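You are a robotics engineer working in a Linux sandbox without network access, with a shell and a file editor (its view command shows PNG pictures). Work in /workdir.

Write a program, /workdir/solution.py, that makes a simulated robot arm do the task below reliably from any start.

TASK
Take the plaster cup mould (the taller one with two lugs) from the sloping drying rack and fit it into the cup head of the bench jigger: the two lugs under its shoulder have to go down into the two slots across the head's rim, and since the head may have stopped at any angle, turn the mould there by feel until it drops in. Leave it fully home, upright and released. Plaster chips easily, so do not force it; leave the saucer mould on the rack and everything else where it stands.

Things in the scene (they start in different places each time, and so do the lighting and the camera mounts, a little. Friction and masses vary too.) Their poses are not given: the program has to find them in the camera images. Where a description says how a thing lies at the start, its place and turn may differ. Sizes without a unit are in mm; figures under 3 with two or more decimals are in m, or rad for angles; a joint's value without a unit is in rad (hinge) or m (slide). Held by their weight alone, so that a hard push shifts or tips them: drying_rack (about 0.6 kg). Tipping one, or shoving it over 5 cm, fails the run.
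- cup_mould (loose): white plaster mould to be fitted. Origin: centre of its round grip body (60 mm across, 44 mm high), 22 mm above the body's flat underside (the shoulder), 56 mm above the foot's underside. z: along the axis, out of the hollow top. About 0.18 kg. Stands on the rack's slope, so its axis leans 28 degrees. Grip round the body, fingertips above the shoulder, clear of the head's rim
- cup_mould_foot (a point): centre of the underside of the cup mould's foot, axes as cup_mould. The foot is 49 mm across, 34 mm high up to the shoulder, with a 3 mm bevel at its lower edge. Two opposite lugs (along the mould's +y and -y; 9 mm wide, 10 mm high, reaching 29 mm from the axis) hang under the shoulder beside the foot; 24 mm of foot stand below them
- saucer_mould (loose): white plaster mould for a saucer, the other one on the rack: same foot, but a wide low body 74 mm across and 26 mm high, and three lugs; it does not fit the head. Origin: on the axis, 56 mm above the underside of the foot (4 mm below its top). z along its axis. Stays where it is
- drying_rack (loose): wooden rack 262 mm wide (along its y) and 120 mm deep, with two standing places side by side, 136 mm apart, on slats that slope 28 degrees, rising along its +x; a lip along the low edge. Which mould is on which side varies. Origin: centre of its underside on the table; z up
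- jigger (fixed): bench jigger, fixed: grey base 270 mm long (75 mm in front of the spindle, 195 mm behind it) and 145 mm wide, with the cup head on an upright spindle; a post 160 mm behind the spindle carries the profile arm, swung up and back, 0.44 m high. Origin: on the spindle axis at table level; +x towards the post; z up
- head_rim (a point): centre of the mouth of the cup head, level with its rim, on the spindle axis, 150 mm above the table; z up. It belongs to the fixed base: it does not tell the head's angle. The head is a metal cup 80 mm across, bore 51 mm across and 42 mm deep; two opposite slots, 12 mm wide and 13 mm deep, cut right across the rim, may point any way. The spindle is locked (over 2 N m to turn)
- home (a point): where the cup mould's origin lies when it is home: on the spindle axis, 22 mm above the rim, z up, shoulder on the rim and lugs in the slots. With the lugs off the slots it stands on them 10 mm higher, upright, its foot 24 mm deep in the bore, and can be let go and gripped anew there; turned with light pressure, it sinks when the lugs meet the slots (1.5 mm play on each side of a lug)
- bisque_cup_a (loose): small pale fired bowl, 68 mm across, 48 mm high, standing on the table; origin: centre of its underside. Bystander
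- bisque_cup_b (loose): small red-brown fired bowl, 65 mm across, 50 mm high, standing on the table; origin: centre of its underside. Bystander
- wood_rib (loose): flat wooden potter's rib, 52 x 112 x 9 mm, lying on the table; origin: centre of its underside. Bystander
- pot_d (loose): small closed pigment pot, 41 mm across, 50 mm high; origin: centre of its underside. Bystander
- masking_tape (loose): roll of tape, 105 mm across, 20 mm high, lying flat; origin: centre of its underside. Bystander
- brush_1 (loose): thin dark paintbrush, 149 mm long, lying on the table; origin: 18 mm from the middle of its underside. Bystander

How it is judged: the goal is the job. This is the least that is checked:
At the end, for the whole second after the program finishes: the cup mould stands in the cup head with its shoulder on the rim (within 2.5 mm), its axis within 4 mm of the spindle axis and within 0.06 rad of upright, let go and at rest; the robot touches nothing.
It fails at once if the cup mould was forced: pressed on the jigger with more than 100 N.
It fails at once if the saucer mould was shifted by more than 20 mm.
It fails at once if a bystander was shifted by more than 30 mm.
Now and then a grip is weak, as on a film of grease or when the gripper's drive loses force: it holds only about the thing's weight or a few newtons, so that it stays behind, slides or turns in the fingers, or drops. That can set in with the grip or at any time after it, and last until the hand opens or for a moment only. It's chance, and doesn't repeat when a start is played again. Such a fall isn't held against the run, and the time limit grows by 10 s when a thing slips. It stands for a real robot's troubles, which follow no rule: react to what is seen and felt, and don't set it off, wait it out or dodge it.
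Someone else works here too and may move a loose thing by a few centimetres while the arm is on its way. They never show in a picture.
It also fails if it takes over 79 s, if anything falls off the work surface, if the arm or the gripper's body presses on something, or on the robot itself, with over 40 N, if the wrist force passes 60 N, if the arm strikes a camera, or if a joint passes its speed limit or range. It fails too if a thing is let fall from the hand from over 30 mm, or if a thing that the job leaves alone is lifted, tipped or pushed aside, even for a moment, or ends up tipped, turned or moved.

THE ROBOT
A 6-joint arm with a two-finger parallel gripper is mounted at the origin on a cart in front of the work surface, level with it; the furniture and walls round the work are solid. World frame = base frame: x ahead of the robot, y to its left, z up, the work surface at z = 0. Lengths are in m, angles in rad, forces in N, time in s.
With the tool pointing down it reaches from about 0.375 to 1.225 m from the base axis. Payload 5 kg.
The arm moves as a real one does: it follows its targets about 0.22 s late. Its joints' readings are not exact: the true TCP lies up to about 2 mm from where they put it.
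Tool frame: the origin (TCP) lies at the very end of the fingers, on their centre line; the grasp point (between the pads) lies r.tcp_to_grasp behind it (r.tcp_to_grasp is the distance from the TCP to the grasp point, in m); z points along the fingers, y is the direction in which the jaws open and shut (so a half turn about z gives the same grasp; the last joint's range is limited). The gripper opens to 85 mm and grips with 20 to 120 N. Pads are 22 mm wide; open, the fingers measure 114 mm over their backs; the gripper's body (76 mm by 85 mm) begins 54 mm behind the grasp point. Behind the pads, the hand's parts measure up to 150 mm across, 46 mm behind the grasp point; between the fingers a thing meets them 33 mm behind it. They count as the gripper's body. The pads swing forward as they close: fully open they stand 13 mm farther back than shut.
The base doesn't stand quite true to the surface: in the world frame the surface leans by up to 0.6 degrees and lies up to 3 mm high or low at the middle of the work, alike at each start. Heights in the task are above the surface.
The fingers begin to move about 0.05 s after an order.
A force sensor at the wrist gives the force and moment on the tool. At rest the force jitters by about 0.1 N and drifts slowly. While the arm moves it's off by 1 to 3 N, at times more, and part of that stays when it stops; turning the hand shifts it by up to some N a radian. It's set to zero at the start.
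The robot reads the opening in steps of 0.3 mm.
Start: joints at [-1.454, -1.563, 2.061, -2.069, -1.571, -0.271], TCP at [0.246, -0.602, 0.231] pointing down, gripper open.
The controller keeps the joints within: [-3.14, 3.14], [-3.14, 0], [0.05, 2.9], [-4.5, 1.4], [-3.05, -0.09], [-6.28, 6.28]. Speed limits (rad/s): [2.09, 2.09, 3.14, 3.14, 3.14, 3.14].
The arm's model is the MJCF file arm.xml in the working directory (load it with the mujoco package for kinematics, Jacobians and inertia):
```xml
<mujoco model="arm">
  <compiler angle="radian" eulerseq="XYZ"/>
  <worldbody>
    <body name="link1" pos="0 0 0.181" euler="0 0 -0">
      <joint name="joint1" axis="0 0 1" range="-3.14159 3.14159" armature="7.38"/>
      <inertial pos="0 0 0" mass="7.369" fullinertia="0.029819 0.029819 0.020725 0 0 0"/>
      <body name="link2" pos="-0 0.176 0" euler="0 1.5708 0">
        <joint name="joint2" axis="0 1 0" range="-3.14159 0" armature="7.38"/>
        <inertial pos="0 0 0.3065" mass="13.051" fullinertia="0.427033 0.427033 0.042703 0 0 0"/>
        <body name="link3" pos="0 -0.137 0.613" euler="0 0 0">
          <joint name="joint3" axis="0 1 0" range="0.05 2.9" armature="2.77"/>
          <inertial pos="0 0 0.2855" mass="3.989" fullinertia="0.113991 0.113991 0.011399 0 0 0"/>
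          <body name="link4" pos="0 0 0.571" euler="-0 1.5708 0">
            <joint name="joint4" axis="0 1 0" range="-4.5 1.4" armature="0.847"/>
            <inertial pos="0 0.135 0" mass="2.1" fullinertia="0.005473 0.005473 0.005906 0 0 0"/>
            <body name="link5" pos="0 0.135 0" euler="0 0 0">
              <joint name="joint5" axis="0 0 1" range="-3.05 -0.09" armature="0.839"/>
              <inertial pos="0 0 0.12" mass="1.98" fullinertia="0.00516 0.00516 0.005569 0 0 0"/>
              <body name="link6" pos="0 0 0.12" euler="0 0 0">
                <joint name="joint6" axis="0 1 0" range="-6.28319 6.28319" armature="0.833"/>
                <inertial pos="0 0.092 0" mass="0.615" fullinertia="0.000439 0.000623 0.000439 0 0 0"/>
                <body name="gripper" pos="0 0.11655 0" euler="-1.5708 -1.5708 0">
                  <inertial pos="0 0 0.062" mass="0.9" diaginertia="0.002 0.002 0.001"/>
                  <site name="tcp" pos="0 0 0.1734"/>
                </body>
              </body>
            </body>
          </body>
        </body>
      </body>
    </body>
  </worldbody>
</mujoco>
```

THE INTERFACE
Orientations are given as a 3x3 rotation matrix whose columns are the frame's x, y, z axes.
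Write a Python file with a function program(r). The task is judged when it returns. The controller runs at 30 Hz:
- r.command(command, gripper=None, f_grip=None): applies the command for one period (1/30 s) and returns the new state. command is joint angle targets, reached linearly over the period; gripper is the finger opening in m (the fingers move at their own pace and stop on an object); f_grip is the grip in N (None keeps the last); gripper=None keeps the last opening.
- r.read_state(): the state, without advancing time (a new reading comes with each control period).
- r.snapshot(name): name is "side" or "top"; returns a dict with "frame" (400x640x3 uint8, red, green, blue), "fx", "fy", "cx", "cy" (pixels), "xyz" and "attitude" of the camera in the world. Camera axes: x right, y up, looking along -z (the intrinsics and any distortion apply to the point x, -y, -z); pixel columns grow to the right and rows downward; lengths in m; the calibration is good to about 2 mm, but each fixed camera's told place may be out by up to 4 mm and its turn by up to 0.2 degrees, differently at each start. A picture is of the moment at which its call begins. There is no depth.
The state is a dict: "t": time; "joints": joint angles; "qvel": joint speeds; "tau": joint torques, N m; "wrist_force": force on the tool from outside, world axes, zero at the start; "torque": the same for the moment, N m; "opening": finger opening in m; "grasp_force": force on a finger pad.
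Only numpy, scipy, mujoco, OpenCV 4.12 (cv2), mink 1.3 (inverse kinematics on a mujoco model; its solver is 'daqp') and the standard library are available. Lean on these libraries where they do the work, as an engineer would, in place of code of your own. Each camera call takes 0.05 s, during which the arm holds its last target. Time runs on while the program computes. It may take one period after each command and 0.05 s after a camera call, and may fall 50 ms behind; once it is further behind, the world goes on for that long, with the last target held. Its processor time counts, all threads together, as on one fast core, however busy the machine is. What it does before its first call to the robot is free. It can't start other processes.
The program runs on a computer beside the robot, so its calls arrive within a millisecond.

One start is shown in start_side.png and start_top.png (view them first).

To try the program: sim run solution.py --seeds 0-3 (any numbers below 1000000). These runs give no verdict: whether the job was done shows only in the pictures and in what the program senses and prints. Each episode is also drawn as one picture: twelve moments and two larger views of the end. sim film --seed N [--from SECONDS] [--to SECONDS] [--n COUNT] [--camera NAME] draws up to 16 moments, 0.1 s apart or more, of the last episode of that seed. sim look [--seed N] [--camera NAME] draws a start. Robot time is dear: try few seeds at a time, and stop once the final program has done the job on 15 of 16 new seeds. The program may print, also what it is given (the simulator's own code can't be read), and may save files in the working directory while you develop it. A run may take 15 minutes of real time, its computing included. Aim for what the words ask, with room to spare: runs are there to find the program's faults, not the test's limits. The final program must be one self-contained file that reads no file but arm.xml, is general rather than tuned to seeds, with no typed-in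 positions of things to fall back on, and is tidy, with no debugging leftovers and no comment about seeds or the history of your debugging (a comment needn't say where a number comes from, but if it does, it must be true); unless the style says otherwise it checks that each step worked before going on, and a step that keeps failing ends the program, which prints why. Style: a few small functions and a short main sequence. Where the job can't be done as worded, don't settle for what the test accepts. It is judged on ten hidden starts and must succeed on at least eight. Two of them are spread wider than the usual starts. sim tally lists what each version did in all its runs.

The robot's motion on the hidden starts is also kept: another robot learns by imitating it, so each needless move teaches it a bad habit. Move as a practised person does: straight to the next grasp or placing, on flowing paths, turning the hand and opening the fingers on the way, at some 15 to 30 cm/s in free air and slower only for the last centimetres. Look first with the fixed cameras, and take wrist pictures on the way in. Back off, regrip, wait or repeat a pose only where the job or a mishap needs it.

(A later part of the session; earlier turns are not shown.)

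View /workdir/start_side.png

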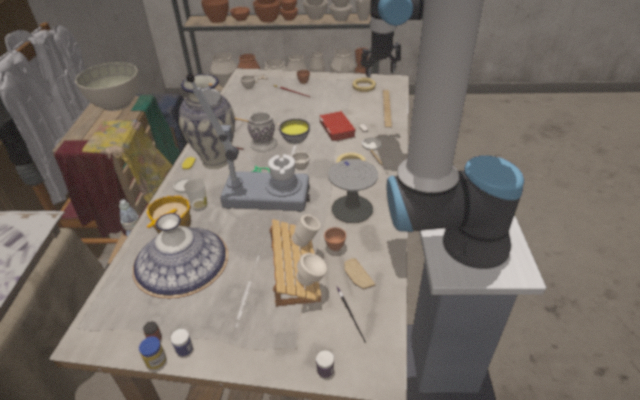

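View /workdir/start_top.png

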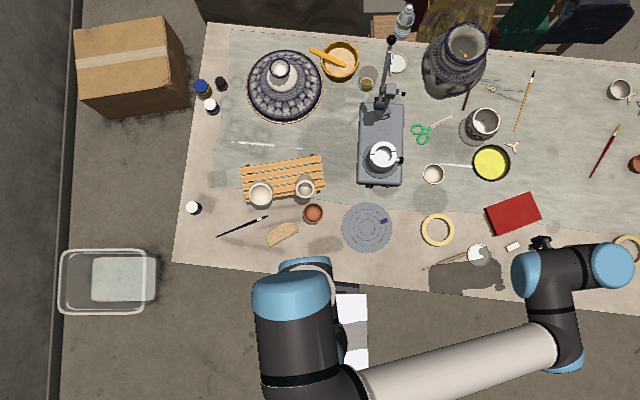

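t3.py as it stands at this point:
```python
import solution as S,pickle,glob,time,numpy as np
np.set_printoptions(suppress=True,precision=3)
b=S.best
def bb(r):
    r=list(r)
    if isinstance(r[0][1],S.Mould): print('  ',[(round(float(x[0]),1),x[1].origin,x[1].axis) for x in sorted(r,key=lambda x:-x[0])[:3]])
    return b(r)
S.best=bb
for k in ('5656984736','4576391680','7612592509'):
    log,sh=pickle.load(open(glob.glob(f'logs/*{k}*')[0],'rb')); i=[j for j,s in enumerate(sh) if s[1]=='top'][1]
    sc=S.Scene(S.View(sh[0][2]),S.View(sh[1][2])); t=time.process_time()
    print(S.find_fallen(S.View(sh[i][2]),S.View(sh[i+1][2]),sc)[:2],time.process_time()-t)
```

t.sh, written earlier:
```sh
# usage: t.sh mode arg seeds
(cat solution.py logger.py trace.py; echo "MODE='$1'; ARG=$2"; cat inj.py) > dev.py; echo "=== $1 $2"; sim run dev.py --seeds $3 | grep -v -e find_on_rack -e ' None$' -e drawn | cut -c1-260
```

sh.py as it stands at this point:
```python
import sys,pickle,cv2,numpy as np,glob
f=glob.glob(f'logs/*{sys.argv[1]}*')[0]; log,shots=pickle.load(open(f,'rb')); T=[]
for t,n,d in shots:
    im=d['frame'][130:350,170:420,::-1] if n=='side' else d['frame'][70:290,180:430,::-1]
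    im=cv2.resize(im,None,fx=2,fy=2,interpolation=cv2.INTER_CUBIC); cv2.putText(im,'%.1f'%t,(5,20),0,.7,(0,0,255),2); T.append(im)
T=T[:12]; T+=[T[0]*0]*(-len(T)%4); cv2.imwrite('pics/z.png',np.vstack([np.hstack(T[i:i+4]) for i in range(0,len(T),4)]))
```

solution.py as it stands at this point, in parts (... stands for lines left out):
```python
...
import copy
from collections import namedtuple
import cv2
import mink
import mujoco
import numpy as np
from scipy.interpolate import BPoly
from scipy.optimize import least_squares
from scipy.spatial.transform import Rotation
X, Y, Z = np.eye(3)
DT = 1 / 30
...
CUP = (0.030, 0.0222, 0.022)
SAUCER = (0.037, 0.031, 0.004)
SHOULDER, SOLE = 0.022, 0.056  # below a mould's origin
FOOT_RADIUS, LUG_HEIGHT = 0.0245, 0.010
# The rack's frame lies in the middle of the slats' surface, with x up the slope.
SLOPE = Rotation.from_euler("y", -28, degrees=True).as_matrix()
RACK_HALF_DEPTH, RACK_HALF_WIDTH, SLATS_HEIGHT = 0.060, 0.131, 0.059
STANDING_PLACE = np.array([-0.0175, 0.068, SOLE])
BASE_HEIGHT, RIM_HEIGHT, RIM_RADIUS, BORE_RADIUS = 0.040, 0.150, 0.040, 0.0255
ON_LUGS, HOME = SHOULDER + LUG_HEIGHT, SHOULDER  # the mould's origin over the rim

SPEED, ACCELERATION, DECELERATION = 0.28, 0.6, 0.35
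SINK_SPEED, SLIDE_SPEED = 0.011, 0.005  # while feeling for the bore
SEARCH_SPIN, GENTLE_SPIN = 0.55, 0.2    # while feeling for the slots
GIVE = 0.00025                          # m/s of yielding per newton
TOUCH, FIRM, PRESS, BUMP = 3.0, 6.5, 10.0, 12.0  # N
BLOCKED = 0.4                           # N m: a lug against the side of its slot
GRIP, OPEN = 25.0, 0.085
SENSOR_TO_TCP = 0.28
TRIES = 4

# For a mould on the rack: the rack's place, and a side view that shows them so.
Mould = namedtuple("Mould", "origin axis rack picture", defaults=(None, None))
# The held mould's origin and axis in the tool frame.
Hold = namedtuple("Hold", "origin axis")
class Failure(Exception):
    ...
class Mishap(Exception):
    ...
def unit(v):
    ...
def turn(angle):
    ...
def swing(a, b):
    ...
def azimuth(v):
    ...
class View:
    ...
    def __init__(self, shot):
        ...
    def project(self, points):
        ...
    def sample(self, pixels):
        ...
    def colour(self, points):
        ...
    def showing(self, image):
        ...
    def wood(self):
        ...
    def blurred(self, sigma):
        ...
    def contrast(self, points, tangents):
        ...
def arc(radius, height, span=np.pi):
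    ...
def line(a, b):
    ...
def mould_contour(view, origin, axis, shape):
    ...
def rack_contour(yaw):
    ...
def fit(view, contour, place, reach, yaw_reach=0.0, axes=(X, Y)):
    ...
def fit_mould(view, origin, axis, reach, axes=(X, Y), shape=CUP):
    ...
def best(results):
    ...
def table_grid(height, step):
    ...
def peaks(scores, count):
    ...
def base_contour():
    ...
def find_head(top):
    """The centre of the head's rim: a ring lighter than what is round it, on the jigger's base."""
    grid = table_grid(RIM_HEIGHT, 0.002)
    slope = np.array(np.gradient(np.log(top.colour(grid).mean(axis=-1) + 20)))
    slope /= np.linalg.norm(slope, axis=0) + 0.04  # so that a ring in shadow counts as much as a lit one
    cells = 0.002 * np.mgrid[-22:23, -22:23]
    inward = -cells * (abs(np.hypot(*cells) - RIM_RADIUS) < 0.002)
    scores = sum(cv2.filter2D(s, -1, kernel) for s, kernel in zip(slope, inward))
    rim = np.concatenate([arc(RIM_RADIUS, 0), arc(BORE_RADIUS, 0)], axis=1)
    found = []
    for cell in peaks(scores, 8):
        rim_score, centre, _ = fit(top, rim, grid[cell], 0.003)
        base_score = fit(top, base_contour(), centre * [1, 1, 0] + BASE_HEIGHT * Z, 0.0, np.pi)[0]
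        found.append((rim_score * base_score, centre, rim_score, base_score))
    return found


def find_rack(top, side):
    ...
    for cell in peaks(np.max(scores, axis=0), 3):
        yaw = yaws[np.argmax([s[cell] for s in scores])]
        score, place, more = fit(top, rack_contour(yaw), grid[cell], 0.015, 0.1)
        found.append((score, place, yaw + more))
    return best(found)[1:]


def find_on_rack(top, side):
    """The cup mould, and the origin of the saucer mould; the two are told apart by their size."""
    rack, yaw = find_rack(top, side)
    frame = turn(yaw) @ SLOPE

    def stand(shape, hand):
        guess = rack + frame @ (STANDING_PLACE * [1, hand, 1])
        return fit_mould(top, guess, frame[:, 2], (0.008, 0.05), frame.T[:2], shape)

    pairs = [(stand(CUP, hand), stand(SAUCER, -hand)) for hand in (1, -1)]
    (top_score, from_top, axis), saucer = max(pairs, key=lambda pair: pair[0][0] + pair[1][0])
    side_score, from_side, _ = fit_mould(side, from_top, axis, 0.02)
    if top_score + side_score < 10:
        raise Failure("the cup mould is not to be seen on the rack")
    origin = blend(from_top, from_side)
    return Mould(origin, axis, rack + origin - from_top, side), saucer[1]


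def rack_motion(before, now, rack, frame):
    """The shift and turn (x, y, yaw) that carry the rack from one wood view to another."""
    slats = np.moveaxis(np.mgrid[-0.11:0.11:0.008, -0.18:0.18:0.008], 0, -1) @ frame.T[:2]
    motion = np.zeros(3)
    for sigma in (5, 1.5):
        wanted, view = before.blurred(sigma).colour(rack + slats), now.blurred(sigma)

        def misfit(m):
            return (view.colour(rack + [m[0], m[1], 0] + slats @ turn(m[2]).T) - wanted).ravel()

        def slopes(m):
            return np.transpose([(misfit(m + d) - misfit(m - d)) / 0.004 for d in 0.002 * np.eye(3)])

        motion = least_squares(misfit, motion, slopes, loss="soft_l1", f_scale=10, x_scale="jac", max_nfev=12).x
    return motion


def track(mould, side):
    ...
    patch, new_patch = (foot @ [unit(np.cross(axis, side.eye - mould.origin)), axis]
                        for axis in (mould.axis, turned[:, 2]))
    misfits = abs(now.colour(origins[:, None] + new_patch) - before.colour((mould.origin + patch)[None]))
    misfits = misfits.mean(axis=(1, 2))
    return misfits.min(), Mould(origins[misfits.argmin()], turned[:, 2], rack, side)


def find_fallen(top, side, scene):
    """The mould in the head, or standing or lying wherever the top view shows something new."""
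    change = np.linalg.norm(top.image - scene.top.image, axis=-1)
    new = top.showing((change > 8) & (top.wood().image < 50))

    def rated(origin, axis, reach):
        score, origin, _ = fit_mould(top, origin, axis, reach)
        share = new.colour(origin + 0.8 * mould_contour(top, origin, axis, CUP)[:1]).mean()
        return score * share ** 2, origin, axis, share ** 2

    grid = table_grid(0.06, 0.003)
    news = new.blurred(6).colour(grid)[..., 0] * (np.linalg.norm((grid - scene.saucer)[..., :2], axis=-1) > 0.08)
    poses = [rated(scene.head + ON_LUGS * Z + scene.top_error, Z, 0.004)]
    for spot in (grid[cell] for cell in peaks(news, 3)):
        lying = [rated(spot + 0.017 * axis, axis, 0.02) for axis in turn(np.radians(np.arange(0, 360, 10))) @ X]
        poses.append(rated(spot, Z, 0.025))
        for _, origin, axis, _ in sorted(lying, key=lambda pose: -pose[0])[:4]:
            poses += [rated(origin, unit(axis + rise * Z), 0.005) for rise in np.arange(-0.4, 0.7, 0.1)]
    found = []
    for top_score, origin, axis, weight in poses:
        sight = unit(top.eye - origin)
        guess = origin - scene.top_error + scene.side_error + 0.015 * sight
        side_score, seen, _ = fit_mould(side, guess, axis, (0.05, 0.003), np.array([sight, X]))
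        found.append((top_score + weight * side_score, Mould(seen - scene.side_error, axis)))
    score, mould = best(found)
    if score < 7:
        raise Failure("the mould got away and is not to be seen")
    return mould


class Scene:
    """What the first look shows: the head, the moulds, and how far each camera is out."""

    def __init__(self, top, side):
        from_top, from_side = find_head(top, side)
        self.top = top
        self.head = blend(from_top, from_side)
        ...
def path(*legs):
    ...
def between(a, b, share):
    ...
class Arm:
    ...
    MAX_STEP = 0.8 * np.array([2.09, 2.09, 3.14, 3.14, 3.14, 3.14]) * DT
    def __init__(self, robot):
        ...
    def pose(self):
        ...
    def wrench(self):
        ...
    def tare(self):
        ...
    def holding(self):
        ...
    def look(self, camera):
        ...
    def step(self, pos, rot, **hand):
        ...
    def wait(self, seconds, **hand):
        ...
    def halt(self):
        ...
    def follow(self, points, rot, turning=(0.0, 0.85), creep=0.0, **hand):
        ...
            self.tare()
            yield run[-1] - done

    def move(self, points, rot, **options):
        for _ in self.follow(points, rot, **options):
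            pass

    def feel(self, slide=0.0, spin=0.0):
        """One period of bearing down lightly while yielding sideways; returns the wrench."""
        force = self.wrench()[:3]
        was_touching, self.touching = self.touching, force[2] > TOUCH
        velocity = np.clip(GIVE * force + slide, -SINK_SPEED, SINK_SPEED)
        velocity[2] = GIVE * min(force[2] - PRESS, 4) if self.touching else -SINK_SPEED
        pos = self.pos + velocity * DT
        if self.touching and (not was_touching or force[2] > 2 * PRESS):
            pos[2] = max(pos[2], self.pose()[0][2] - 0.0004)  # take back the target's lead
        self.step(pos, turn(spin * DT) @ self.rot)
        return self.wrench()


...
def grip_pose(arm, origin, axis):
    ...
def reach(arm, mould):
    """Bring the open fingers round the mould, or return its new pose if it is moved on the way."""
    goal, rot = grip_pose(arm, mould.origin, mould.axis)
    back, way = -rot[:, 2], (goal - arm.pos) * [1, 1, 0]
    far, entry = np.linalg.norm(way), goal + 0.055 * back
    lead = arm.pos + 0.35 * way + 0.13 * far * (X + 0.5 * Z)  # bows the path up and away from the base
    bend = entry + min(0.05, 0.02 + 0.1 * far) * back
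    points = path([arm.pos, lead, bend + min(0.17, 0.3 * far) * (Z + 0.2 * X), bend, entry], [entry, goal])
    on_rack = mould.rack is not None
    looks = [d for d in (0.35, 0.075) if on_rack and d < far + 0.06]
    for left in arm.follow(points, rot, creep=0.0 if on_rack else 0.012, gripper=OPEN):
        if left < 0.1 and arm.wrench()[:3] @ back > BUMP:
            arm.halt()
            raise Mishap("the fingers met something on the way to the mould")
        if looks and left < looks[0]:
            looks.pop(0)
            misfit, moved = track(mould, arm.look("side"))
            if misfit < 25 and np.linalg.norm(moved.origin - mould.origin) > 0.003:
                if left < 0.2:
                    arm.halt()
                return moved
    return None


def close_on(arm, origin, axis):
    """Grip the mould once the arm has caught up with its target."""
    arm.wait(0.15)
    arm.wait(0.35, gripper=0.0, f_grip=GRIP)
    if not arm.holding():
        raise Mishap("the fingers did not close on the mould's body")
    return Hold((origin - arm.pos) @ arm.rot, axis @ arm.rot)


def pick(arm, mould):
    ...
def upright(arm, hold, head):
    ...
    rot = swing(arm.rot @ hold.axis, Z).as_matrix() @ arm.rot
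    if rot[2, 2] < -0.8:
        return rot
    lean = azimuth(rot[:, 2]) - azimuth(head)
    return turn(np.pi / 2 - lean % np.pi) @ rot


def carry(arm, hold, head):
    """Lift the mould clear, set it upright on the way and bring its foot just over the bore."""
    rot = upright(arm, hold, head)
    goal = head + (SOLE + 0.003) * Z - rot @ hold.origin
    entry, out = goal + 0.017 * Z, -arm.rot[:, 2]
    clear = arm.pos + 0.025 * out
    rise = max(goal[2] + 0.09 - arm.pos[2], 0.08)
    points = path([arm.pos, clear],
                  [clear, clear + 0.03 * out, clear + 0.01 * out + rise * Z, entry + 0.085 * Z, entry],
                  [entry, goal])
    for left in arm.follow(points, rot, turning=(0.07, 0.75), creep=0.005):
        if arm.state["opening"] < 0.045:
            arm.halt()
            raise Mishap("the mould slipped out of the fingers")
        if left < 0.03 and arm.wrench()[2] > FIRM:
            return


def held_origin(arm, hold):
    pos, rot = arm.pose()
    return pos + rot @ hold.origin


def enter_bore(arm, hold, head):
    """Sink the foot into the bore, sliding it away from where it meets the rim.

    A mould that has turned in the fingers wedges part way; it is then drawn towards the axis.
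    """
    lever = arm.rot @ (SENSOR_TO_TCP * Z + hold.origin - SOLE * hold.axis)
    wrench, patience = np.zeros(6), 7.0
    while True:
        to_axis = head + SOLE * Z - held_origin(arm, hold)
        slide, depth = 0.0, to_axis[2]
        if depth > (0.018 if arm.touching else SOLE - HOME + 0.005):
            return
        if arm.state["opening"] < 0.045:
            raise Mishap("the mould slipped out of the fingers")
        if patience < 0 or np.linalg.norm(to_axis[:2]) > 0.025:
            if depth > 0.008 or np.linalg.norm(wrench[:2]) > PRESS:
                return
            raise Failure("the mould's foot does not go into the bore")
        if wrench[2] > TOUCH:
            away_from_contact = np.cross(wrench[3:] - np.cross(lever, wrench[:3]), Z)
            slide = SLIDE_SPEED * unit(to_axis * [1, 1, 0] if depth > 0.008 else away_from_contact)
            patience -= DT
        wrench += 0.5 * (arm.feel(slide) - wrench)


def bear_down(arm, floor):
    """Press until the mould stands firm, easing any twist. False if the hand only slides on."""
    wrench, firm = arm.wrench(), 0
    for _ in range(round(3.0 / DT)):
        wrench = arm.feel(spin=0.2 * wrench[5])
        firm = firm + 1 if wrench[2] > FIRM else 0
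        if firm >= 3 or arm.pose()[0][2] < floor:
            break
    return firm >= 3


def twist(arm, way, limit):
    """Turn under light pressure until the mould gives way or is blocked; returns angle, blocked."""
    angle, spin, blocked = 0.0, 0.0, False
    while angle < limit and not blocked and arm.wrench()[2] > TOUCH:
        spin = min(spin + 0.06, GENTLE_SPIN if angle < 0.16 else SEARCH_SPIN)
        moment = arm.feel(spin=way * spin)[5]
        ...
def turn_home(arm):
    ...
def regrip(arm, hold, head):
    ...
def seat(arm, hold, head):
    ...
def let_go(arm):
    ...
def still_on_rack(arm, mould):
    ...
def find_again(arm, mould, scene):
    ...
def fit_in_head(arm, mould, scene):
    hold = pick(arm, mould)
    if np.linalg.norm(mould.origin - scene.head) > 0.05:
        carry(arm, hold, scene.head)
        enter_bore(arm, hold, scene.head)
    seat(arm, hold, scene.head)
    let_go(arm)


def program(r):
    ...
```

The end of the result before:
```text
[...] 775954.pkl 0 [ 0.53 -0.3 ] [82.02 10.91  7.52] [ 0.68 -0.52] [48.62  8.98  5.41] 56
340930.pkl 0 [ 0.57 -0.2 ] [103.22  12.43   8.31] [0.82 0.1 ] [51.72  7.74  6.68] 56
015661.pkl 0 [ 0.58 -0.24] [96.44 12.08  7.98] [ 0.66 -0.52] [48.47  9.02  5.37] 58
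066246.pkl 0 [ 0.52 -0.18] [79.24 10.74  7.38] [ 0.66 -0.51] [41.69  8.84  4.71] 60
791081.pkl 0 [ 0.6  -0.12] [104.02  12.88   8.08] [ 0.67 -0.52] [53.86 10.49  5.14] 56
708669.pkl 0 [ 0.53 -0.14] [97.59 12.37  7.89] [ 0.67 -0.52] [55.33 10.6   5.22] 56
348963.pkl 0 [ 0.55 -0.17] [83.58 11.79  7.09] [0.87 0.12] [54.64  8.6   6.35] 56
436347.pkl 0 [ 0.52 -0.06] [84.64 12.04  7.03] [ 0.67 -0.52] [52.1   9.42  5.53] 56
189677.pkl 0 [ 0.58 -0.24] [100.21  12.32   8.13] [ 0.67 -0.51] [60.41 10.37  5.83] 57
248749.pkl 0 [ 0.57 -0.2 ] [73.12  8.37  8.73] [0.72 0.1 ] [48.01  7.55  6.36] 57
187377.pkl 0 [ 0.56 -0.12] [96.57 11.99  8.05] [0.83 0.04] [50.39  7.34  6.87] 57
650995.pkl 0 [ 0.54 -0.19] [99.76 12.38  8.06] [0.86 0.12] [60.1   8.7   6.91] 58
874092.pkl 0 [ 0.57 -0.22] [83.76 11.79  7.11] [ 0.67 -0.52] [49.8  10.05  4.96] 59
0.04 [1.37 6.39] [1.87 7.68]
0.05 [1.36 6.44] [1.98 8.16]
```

```bash
cd /workdir; python - <<'E'
s=open('solution.py').read()
def sub(a,b,new):
    global s
    i=s.index(a); j=s.index(b,i); s=s[:i]+new+s[j:]
def rep(a,b):
    global s
    assert a in s,a; s=s.replace(a,b)
rep("= 0.040, 0.150, 0.040","= 0.050, 0.150, 0.040")
rep("peaks(scores, 8)","peaks(scores, 5)")
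rep('''        found.append((rim_score * base_score, centre, rim_score, base_score))
    return found
''','''        found.append((rim_score * base_score, centre))
    score, centre = best(found)
    if score < 45:
        raise Failure("the jigger's head is not to be seen")
    return centre
''')
sub('def find_on_rack','def rack_motion','''def find_on_rack(top):
    """The cup and saucer moulds' origins, told apart by their size, and their common axis."""
''')
sub('def find_on_rack','def rack_motion','''def find_moulds(top, rack, yaw):
    """The origins of the cup and saucer moulds, told apart by their size, and their common axis."""
    frame = turn(yaw) @ SLOPE

    def stand(shape, hand):
        guess = rack + frame @ (STANDING_PLACE * [1, hand, 1])
        return fit_mould(top, guess, frame[:, 2], (0.008, 0.05), frame.T[:2], shape)

    pairs = [(stand(CUP, hand), stand(SAUCER, -hand)) for hand in (1, -1)]
    (score, cup, axis), (_, saucer, _) = max(pairs, key=lambda pair: pair[0][0] + pair[1][0])
    if score < 6:
        raise Failure("the cup mould is not to be seen on the rack")
    return cup, saucer, axis


''')
sub('class Scene','\n\n# ------','''def find_free_spot(scene):
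    """The place on the table near the head that lies farthest from any edge in either view."""
    grid = table_grid(0.0, 0.005)
    edges = np.zeros(grid.shape[:2], bool)
    for view in (scene.top, scene.side):
        edges |= np.linalg.norm(np.gradient(view.blurred(1).colour(grid), axis=(0, 1)), axis=(0, 3)) > 14
    room = 0.005 * cv2.distanceTransform(np.uint8(~edges), cv2.DIST_L2, 5)
    way = grid - scene.head
    distance = np.linalg.norm(way[..., :2], axis=-1)
    room *= (abs(way[..., 0]) < 0.12) & (distance > 0.16) & (distance < 0.5)
    if room.max() < 0.04:
        raise Failure("there is no room to set the mould down")
    return grid.reshape(-1, 3)[(room - 0.05 * distance).argmax()]


class Scene:
    """What the first look shows. The cameras' errors are told from how they differ on the cup mould."""

    def __init__(self, top, side):
        self.top, self.side = top, side
        rack, yaw = find_rack(top, side)
        from_top, self.saucer, axis = find_moulds(top, rack, yaw)
        _, from_side, _ = fit_mould(side, from_top, axis, 0.018)
        origin = from_top + [0.5, 0.3, 0] * (from_side - from_top)  # the side camera judges y poorly
        self.top_error, self.side_error = from_top - origin, from_side - origin
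        self.mould = Mould(origin, axis, rack - self.top_error, side)
        self.head = find_head(top) - self.top_error
''')
sub('def enter_bore','def bear_down','''def enter_bore(arm, hold, head):
    """Sink the foot into the bore, sliding it away from where it meets the rim. True once it is in.

    Only unloaded travel counts as depth: under load it may be the fingers that slide on the mould.
    """
    lever = arm.rot @ (SENSOR_TO_TCP * Z + hold.origin - SOLE * hold.axis)
    sole = held_origin(arm, hold) - SOLE * Z - head
    wrench, depth = np.zeros(6), -sole[2]
    for _ in range(round(10.0 / DT)):
        check_held(arm)
        sideways = np.linalg.norm(wrench[:2])
        last, sole = sole, held_origin(arm, hold) - SOLE * Z - head
        if wrench[2] < max(2.0, 0.8 * sideways):
            depth += last[2] - sole[2]
        if depth > 0.012:
            if arm.touching or -sole[2] > SOLE - HOME + 0.005:
                return True
        elif -sole[2] > depth + 0.004 or np.linalg.norm(sole[:2]) > 0.02 or sideways > BUMP:
            break
        away_from_contact = np.cross(wrench[3:] - np.cross(lever, wrench[:3]), Z)
        slide = SLIDE_SPEED * unit(away_from_contact) if wrench[2] > 4.2 else 0.0
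        wrench += 0.5 * (arm.feel(slide) - wrench)
    return False


def set_down(arm, hold, scene):
    """Stand the mould on the table to be gripped anew; let go on the rim, it would tip over."""
    goal = find_free_spot(scene) + (SOLE + 0.015) * Z - arm.rot @ hold.origin
    over = goal * [1, 1, 0] + arm.pos[2] * Z
    clear = arm.pos + 0.025 * Z
    convey(arm, path([arm.pos, clear], [clear, clear + 0.07 * Z, over + 0.16 * Z, over - 0.02 * Z, goal]), arm.rot)
    while arm.wrench()[2] < 2.5 and arm.pos[2] > goal[2] - 0.035:
        arm.feel()
    arm.halt()


''')
sub('    points = path([arm.pos, clear],\n','def held_origin','''    over = [clear, clear + 0.03 * out, clear + 0.01 * out + rise * Z, entry + 0.085 * Z, entry]
    convey(arm, path([arm.pos, clear], over, [entry, goal]), rot)


''')
rep('def carry(','''def check_held(arm):
    if arm.state["opening"] < 1.5 * CUP[0]:
        arm.halt()
        raise Mishap("it slipped out of the fingers")


def convey(arm, points, rot):
    """Take the mould along a path that ends just over a surface, minding the grip and an early touch."""
    for left in arm.follow(points, rot, turning=(0.07, 0.75), creep=0.005):
        check_held(arm)
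        if left < 0.03 and arm.wrench()[2] > FIRM:
            return


def carry(''')
rep('''        enter_bore(arm, hold, scene.head)
''','''        if not enter_bore(arm, hold, scene.head):
            set_down(arm, hold, scene)
            raise Mishap("its foot would not go into the bore as it was held")
''')
rep("arm.wrench()[:3] @ back > BUMP","np.linalg.norm(arm.wrench()[:3]) > BUMP")
rep("on the way to the mould","on the way to it")
rep("did not close on the mould's body","did not close on its body")
open('solution.py','w').write(s)
E
cat > t7.py <<'E'
import solution as S,old,pickle,time,numpy as np,cv2
np.set_printoptions(suppress=True,precision=1,linewidth=200)
D=pickle.load(open('all.pkl','rb')); T=[];rows=[]
for n,(a,b) in D:
    top,side=S.View(a),S.View(b); sc=S.Scene(top,side); m=sc.mould; rack,yaw=S.find_rack(top,side); fr=S.turn(yaw)@S.SLOPE
    u=(m.origin-m.rack)@fr; sg=np.sign(u[1]); st=lambda sh,h:S.fit_mould(top,rack+fr@(S.STANDING_PLACE*[1,h,1]),fr[:,2],(.008,.05),fr.T[:2],sh)[0]
    try: ht,hs=old.find_head(top,side); d=(sc.side_error-sc.top_error-(hs-ht))[:2]*1e3
    except Exception: d=np.zeros(2)
    row=np.r_[m.origin[:2]*1e3,np.degrees(yaw),u[:2]*1e3,(sc.side_error-sc.top_error)[:2]*1e3,d,st(S.CUP,sg),st(S.CUP,sg)+st(S.SAUCER,-sg)-st(S.CUP,-sg)-st(S.SAUCER,sg)]; rows.append(row)
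    im=a['frame'][...,::-1].copy()
    try: p=S.find_free_spot(sc); cv2.circle(im,tuple(top.project(p).astype(int)),18,(0,0,255),1)
    except Exception as e: print(n,e)
    for q,r in((sc.head,14),(m.origin+m.axis*.022,11)): cv2.circle(im,tuple(np.round(top.project(q+sc.top_error)).astype(int)),r,(0,255,0),1)
    T.append(im[80:270,180:510])
rows=np.array(rows); print(rows.min(0),rows.max(0),rows.mean(0),rows.std(0),sep='\n'); print(rows[(abs(rows[:,7:9])>4.5).any(1)|(rows[:,-1]<3.5)])
cv2.imwrite('pics/z.png',np.vstack([np.hstack(T[i:i+6]) for i in range(24,72,6)]))
E
python t7.py
```

View /workdir/pics/z.png

```text
[350.3 -17.5 -17.6 -19.7 -71.8 -10.9 -13.8 -14.1  -3.8   8.2   2.3]
[577.3 349.9  47.5 -15.   72.4  11.2   8.7   1.9   4.7  12.4   6. ]
[478.4 192.4  17.  -17.2  13.4  -0.3  -1.4  -1.3   0.5  10.5   4.8]
[58.  90.1 15.8  0.9 66.8  3.9  4.6  1.9  2.1  0.9  0.7]
[[570.3 -17.5  27.9 -15.  -68.9  11.2  -3.8  -2.2  -1.6   8.8   3.3]
 [524.6 123.2  26.1 -19.4 -68.3  -1.6   1.6  -2.5  -2.2   8.2   3.4]
 [563.1 158.8  14.2 -15.9 -64.9   2.2   5.  -14.1   2.2  10.9   5.3]
 [458.7  82.2  26.3 -16.6 -71.8   1.2   0.   -0.9   4.7   9.9   4.8]
 [566.8  43.    3.1 -16.6 -67.1   8.8  -0.3  -3.1   0.9   8.5   2.3]
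 [466.   21.6 -17.6 -16.9 -67.1  -2.8   5.   -1.9   4.7   8.9   3.4]]
```

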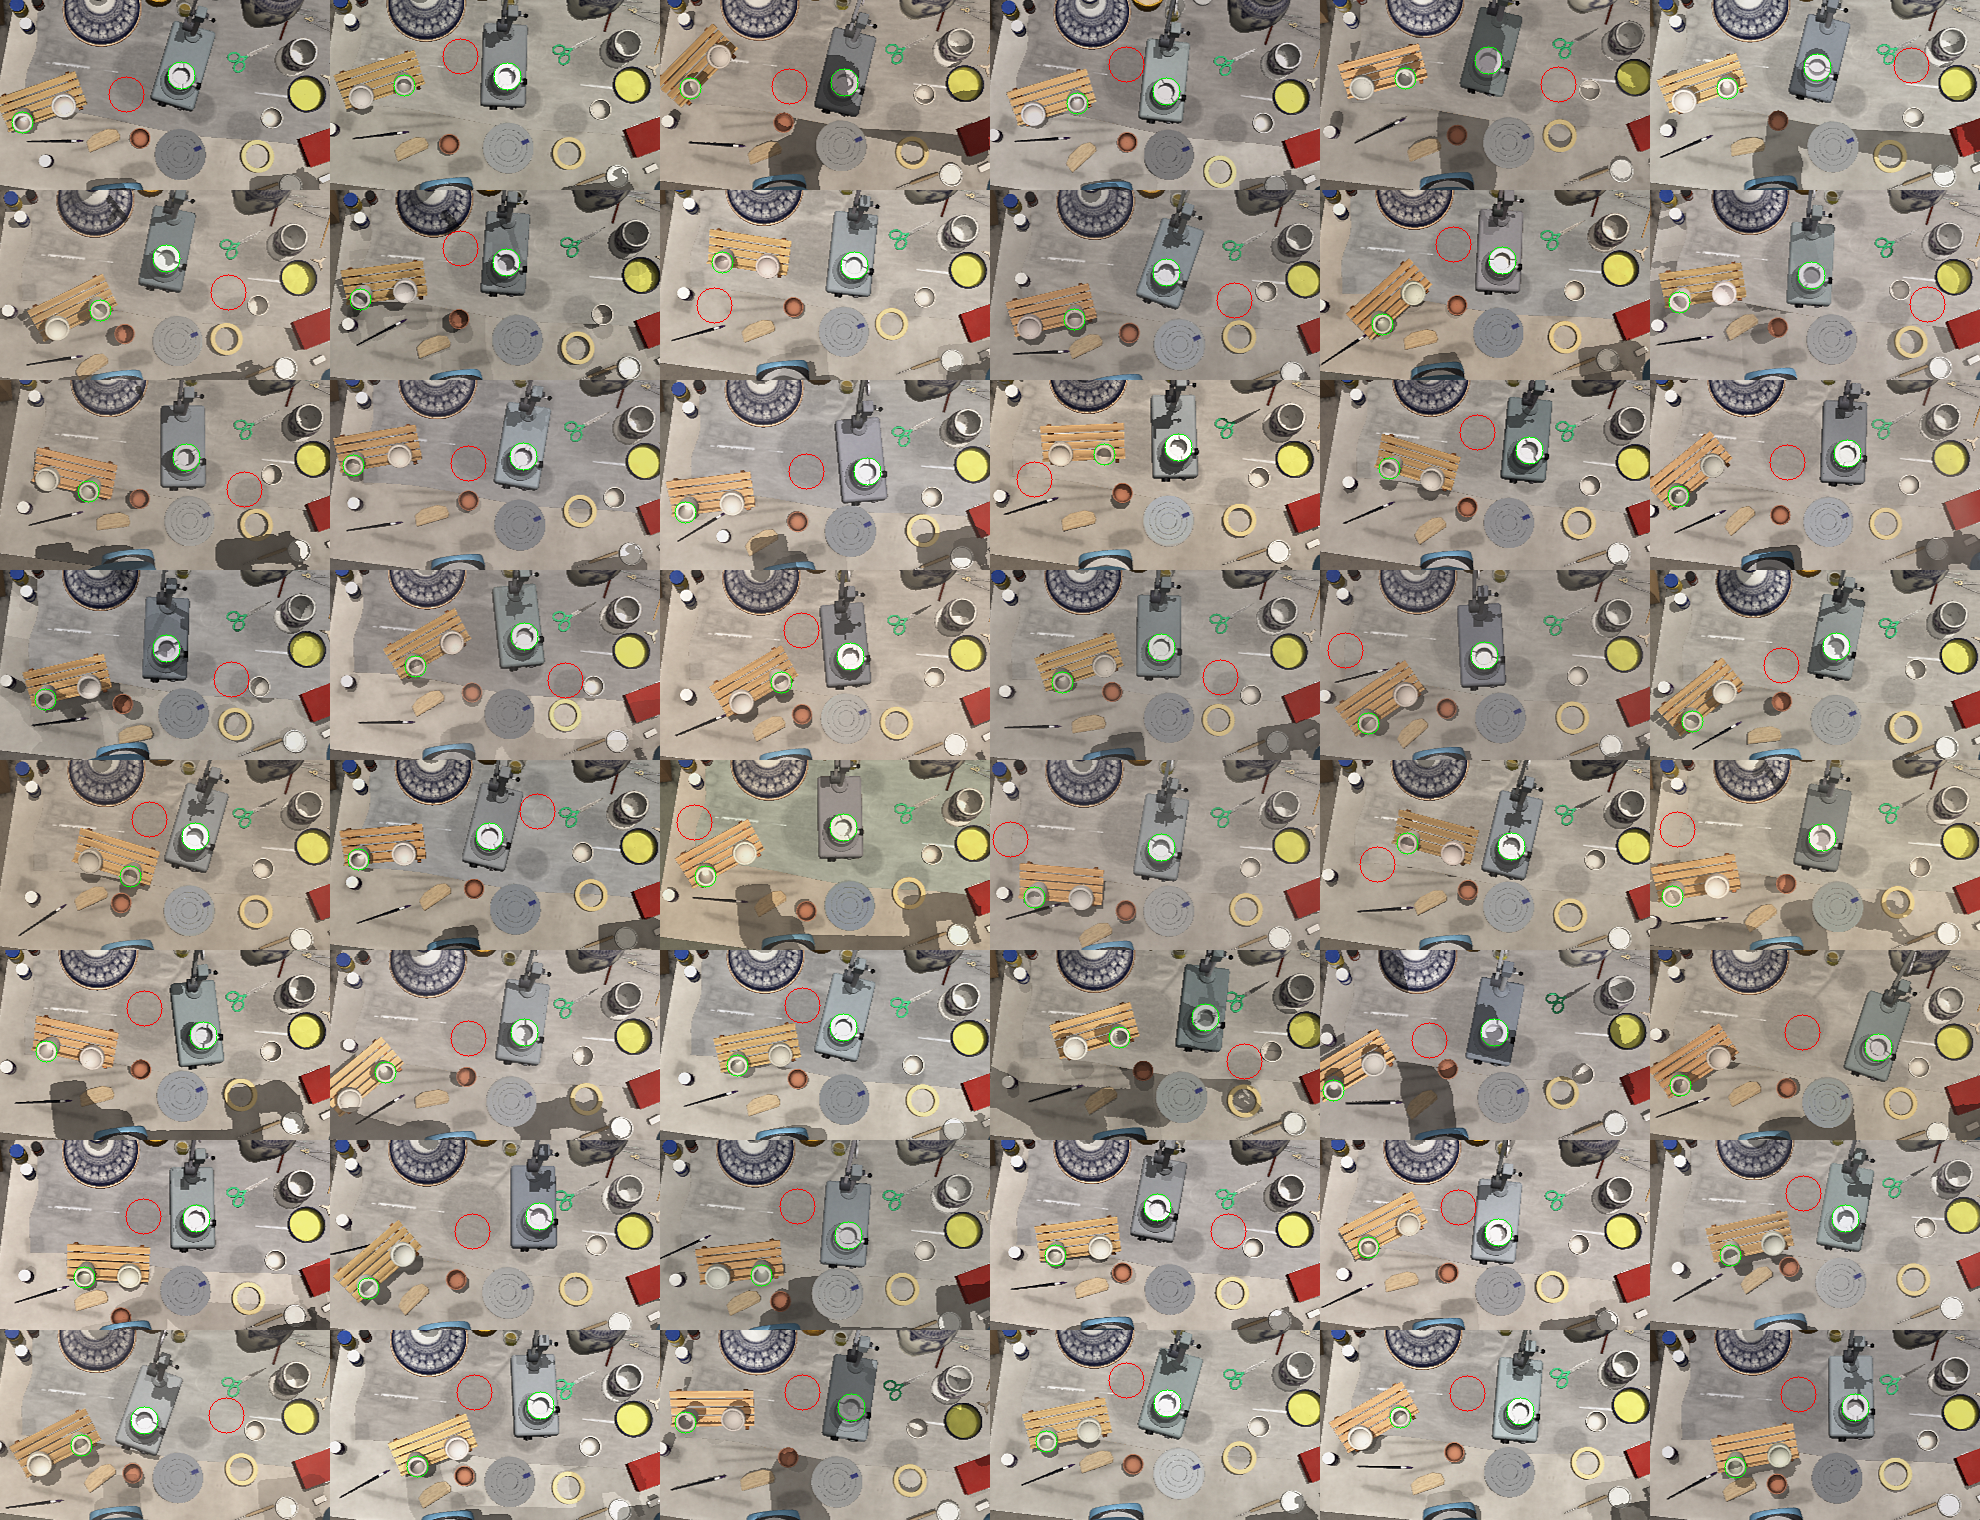

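```bash
cd /workdir; python - <<'E'
s=open('solution.py').read()
def rep(a,b):
    global s
    assert a in s,a; s=s.replace(a,b)
rep("(abs(way[..., 0]) < 0.12) &","(way[..., 0] > -0.13) & (way[..., 0] < 0.09) &")
rep('''        if depth > 0.012:
''','''        slipped = -sole[2] - depth
        if depth > 0.012:
''')
rep("elif -sole[2] > depth + 0.004 or","elif slipped > 0.005 or")
rep("(arm.feel(slide) - wrench)","(arm.feel(slide, f_grip=TIGHT_GRIP if slipped > 0.0025 else None) - wrench)")
rep("def feel(self, slide=0.0, spin=0.0):","def feel(self, slide=0.0, spin=0.0, **hand):")
rep("self.step(pos, turn(spin * DT) @ self.rot)","self.step(pos, turn(spin * DT) @ self.rot, **hand)")
rep("GRIP, OPEN = 25.0, 0.085","GRIP, TIGHT_GRIP, OPEN = 25.0, 70.0, 0.085")
open('solution.py','w').write(s)
E
cat >> inj.py <<'E'
if MODE=='setdown':
    _e2=enter_bore
    def enter_bore(arm,hold,head):
        if not _first(): return _e2(arm,hold,head)
        while arm.feel()[2]<3 and arm.pos[2]>.185: pass
        return False
E
cat >> trace.py <<'E'
_fl=Arm.feel; _t=[0]
def _feel(s,*a,**k):
    if k.get('f_grip') and not _t[0]: _t[0]=1; note('TIGHT')
    return _fl(s,*a,**k)
Arm.feel=_feel
E
(sh t.sh setdown 0 103;  sh t.sh none 0 103,106; sh t.sh tilt "(14,4)" 15; sh t.sh off "(6,7,0)" 108) | grep -v track
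```

```text
=== setdown 0
seed 103: ran (39.58 s, 1.51 s of it while the program computed)
  peaks (forces smoothed over 0.04 s; joint_speed as a share of its limit): {'wrist_N': 16.23, 'joint_speed': 0.43}
  printed:
    Fetching the mould again: its foot would not go into the bore as it was held.
    18.81 find_fallen (array([ 0.66  , -0.0391,  0.0549]), array([0., 0., 1.]))
    18.81 find_again (array([ 0.66  , -0.0391,  0.0549]), array([0., 0., 1.])) [ 246.4 -601.1  231.9] [ 0.77  0.07  0.26 -0.01]
    29.38 enter_bore True [ 580.8 -242.1  166.5] [-2.44  1.58 11.53 -0.02]
    34.31 twist (2.3186666666666684, np.False_) [ 579.5 -251.6  166.1] [10.14 -9.76  2.63  0.05]
    35.81 twist (0.03866666666666667, np.False_) [ 580.3 -252.6  156.7] [ 4.91 -1.95  2.4  -0.05]
    36.27 twist (0.03866666666666667, np.False_) [ 580.8 -252.7  156.8] [ 5.58 -1.77  2.66 -0.14]
    36.98 twist (0.06533333333333334, np.True_) [ 581.  -252.8  156.7] [-0.54  1.41 10.37 -0.77]
    37.08 turn_home True [ 581.  -252.9  156.7] [-1.08  0.25 10.49 -0.54]
    /workdir/logs/1799223366289592185.pkl
1 run
=== none 0
seed 103: ran (19.29 s, 0.19 s of it while the program computed)
  peaks (forces smoothed over 0.04 s; joint_speed as a share of its limit): {'wrist_N': 13.84, 'joint_speed': 0.43}
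  printed:
    11.82 enter_bore True [ 582.9 -247.7  168.1] [-2.65  2.02 13.18 -0.02]
    14.36 twist (0.9986666666666658, np.False_) [ 582.6 -247.7  167.6] [ 2.56 -1.06 -0.12 -0.04]
    15.82 twist (0.06533333333333334, np.False_) [ 583.2 -248.   158.3] [ 5.09 -3.1   2.88  0.15]
    16.69 twist (0.052000000000000005, np.True_) [ 583.7 -248.3  158.2] [ 0.02 -0.99  8.67  0.72]
    16.79 turn_home True [ 583.7 -248.3  158.2] [ 1.58 -1.82  7.05  0.5 ]
    /workdir/logs/1799223384700997002.pkl
seed 106: ran (17.08 s, 0.18 s of it while the program computed)
  peaks (forces smoothed over 0.04 s; joint_speed as a share of its limit): {'wrist_N': 19.54, 'joint_speed': 0.4}
  printed:
    11.65 enter_bore True [ 576.3 -194.6  168.6] [-5.02  7.3  15.8  -0.08]
    12.92 twist (0.3019999999999999, np.False_) [ 576.1 -193.9  168.1] [-0.31  0.16  0.35 -0.03]
    14.48 twist (0.08533333333333334, np.True_) [ 576.  -193.8  158.7] [-10.66   5.2   16.91   0.42]
    14.58 turn_home True [ 575.8 -193.7  158.8] [-9.99  3.73 16.21  0.25]
    /workdir/logs/1799223385509942377.pkl
2 run
=== tilt (14,4)
seed 15: ran (43.35 s, 1.48 s of it while the program computed)
  peaks (forces smoothed over 0.04 s; joint_speed as a share of its limit): {'wrist_N': 14.86, 'joint_speed': 0.71}
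  printed:
    11.14 TIGHT
    14.57 enter_bore False [ 554.3 -140.7  179.1] [-1.13  0.4   6.11 -0.  ]
    Fetching the mould again: its foot would not go into the bore as it was held.
    24.62 find_fallen (array([0.609 , 0.0025, 0.0557]), array([0., 0., 1.]))
    24.62 find_again (array([0.609 , 0.0025, 0.0557]), array([0., 0., 1.])) [ 246.4 -601.1  231.9] [0.1  0.43 0.14 0.01]
    35.45 enter_bore True [ 543.  -136.7  167. ] [-3.39  2.45 14.15 -0.  ]
    38.85 twist (1.475333333333332, np.False_) [ 541.7 -140.1  166.7] [ 1.32 -9.8   0.76  0.07]
    40.18 twist (0.04533333333333334, np.False_) [ 541.6 -141.1  157.3] [ 1.3  -5.92  2.41 -0.09]
    40.68 twist (0.04533333333333334, np.True_) [ 541.5 -141.5  157.2] [ 2.72 -3.03  3.73 -0.7 ]
    40.85 turn_home True [ 541.6 -141.6  157.2] [ 0.38 -0.55  9.45  0.21]
    /workdir/logs/1799223422955532040.pkl
1 run
=== off (6,7,0)
seed 108: ran (24.17 s, 0.2 s of it while the program computed)
  peaks (forces smoothed over 0.04 s; joint_speed as a share of its limit): {'wrist_N': 29.09, 'joint_speed': 0.53}
  printed:
    14.33 enter_bore True [ 547.3 -194.   166.6] [-1.6   2.03 11.63 -0.04]
    19.97 twist (2.7036666666666727, np.False_) [ 546.6 -194.4  166.2] [ 1.23 -0.52  2.91 -0.05]
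    21.57 twist (0.09200000000000001, np.True_) [ 545.8 -194.6  156.7] [-8.93 -3.56 11.62  0.59]
    21.67 turn_home True [ 545.8 -194.6  156.7] [-3.51 -3.93  6.89  0.47]
    /workdir/logs/1799223445780478873.pkl
1 run
```

```bash
cd /workdir; python - <<'E'
s=open('solution.py').read()
def sub(a,b,new):
    global s
    i=s.index(a); j=s.index(b,i); s=s[:i]+new+s[j:]
def rep(a,b):
    global s
    assert a in s,a; s=s.replace(a,b)
sub('    (score, cup, axis), (_, saucer, _)','\n\ndef rack_motion','''    return max(pairs, key=lambda pair: pair[0][0] + pair[1][0])
''')
rep('"""The origins of the cup and saucer moulds, told apart by their size, and their common axis."""','"""The fits of the cup mould and the saucer mould on the rack, told apart by their size."""')
rep('''        from_top, self.saucer, axis = find_moulds(top, rack, yaw)
''','''        (score, from_top, axis), (_, self.saucer, _) = find_moulds(top, rack, yaw)
        if score < 6:
            raise Failure("the cup mould is not to be seen on the rack")
''')
sub('def find_fallen','def find_free_spot','''def leaning(tilts, step):
    """Axes at these tilts from the vertical, all round in steps (degrees)."""
    angles = [(tilt, bearing) for tilt in tilts for bearing in range(0, 360, step)]
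    return Rotation.from_euler("yz", angles, degrees=True).apply(Z)


def find_fallen(top, side, scene):
    """The mould on the rack, in the head, or standing or lying where the top view shows something new."""
    change = np.linalg.norm(top.image - scene.top.image, axis=-1)
    new = top.showing((change > 8) & (top.wood().image < 50))

    def rated(origin, axis, reach):
        score, origin, _ = fit_mould(top, origin, axis, reach)
        weight = new.colour(origin + 0.8 * mould_contour(top, origin, axis, CUP)[:1]).mean() ** 2
        return score * weight, origin, axis, weight

    def likeliest(poses, count):
        return sorted(poses, key=lambda pose: -pose[0])[:count]

    rim = scene.head + scene.top_error
    poses = [rated(*find_moulds(top, *find_rack(top, side))[0][1:], 0.002), rated(rim + ON_LUGS * Z, Z, 0.004)]
    poses += likeliest((rated(rim + 0.01 * Z + 0.035 * a, a, 0.008) for a in leaning(range(15, 70, 7), 12)), 20)
    grid = table_grid(0.06, 0.003)
    news = new.blurred(6).colour(grid)[..., 0]
    for known in (scene.saucer, rim):
        news *= np.linalg.norm((grid - known)[..., :2], axis=-1) > 0.08
    for spot in (grid[cell] for cell in peaks(news, 3)):
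        poses.append(rated(spot, Z, 0.025))
        for _, origin, axis, _ in likeliest((rated(spot + 0.017 * a, a, 0.02) for a in leaning([90], 10)), 4):
            poses += [rated(origin, unit(axis + rise * Z), 0.005) for rise in np.arange(-0.4, 0.7, 0.1)]
    found = []
    for top_score, origin, axis, weight in likeliest(poses, 60):
        sight = unit(top.eye - origin)
        guess = origin - scene.top_error + scene.side_error + 0.015 * sight
        side_score, seen, _ = fit_mould(side, guess, axis, (0.05, 0.003), np.array([sight, X]))
        found.append((top_score + weight * side_score, Mould(seen - scene.side_error, axis)))
    score, mould = best(found)
    if score < 7:
        raise Failure("the mould got away and is not to be seen")
    return mould


''')
rep('''            if misfit < 25 and np.linalg.norm(moved.origin - mould.origin) > 0.003:
''','''            if misfit > 22:
                arm.halt()
                raise Mishap("it is no longer where it was seen")
            if np.linalg.norm(moved.origin - mould.origin) > 0.003:
''')
rep("clear = arm.pos + 0.025 * out","clear = arm.pos + 0.035 * out")
rep("[clear, clear + 0.03 * out, clear + 0.01 * out + rise * Z,","[clear, clear + 0.025 * out, clear + 0.005 * out + rise * Z,")
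rep("goal[2] + 0.09 - arm.pos[2]","goal[2] + 0.085 - arm.pos[2]")
rep('''    if np.linalg.norm(mould.origin - scene.head) > 0.05:
''','''    in_bore = mould.axis[2] > 0.99 and np.linalg.norm((mould.origin - scene.head)[:2]) < 0.01
    if not in_bore:
''')
open('solution.py','w').write(s)
E
cat > t3.py <<'E'
import solution as S,pickle,glob,time,numpy as np,cv2
np.set_printoptions(suppress=True,precision=3); T=[]
for f in sorted(glob.glob('logs/*'))[11:]:
    log,sh=pickle.load(open(f,'rb')); I=[j for j,s in enumerate(sh) if s[1]=='top']
    if len(I)<2: continue
    i=I[1]; sc=S.Scene(S.View(sh[0][2]),S.View(sh[1][2])); t=time.process_time(); V=S.View(sh[i][2]),S.View(sh[i+1][2])
    try: m=S.find_fallen(*V,sc)
    except S.Failure as e: print(f,e); continue
    print(f[-10:],m.origin,m.axis,time.process_time()-t); c=[]
    for v,e in zip(V,(sc.top_error,sc.side_error)):
        u=v.project(m.origin+e).astype(int); im=cv2.resize(v.image[u[1]-28:u[1]+28,u[0]-28:u[0]+28,::-1].astype(np.uint8),None,fx=5,fy=5,interpolation=cv2.INTER_CUBIC)
        for p in (v.project(m.origin+e+S.mould_contour(v,m.origin,m.axis,S.CUP)[0])-u+28.5)*5: cv2.circle(im,tuple(p.astype(int)),1,(0,0,255),-1)
        c.append(im)
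    T.append(np.vstack(c))
T+=[T[0]*0]*(-len(T)%6); cv2.imwrite('pics/z.png',np.vstack([np.hstack(T[i:i+6]) for i in range(0,len(T),6)]))
E
python t3.py
```

View /workdir/pics/z.png

```text
984736.pkl [0.495 0.186 0.085] [-0.921 -0.335  0.196] 1.3337052019999998
391680.pkl [ 0.577 -0.012  0.033] [-0.935 -0.34  -0.1  ] 1.3423915849999997
592509.pkl [0.645 0.075 0.03 ] [0.173 0.98  0.1  ] 1.3468468429999998
721674.pkl [0.645 0.075 0.03 ] [0.173 0.98  0.1  ] 1.3325393849999996
538644.pkl [ 0.556 -0.109  0.179] [0. 0. 1.] 1.3259930759999987
276820.pkl [ 0.546 -0.166  0.185] [-0.209  0.152  0.966] 1.3404255369999998
806388.pkl [ 0.544 -0.185  0.193] [-0.474 -0.101  0.875] 1.377612761
736106.pkl [ 0.604 -0.198  0.189] [0.575 0.122 0.809] 1.378107999000001
935977.pkl [ 0.552 -0.191  0.212] [-0.456 -0.507  0.731] 1.3667284420000012
592185.pkl [ 0.66  -0.039  0.055] [0. 0. 1.] 1.361305113000002
532040.pkl [0.609 0.003 0.056] [0. 0. 1.] 1.3238655319999992
```

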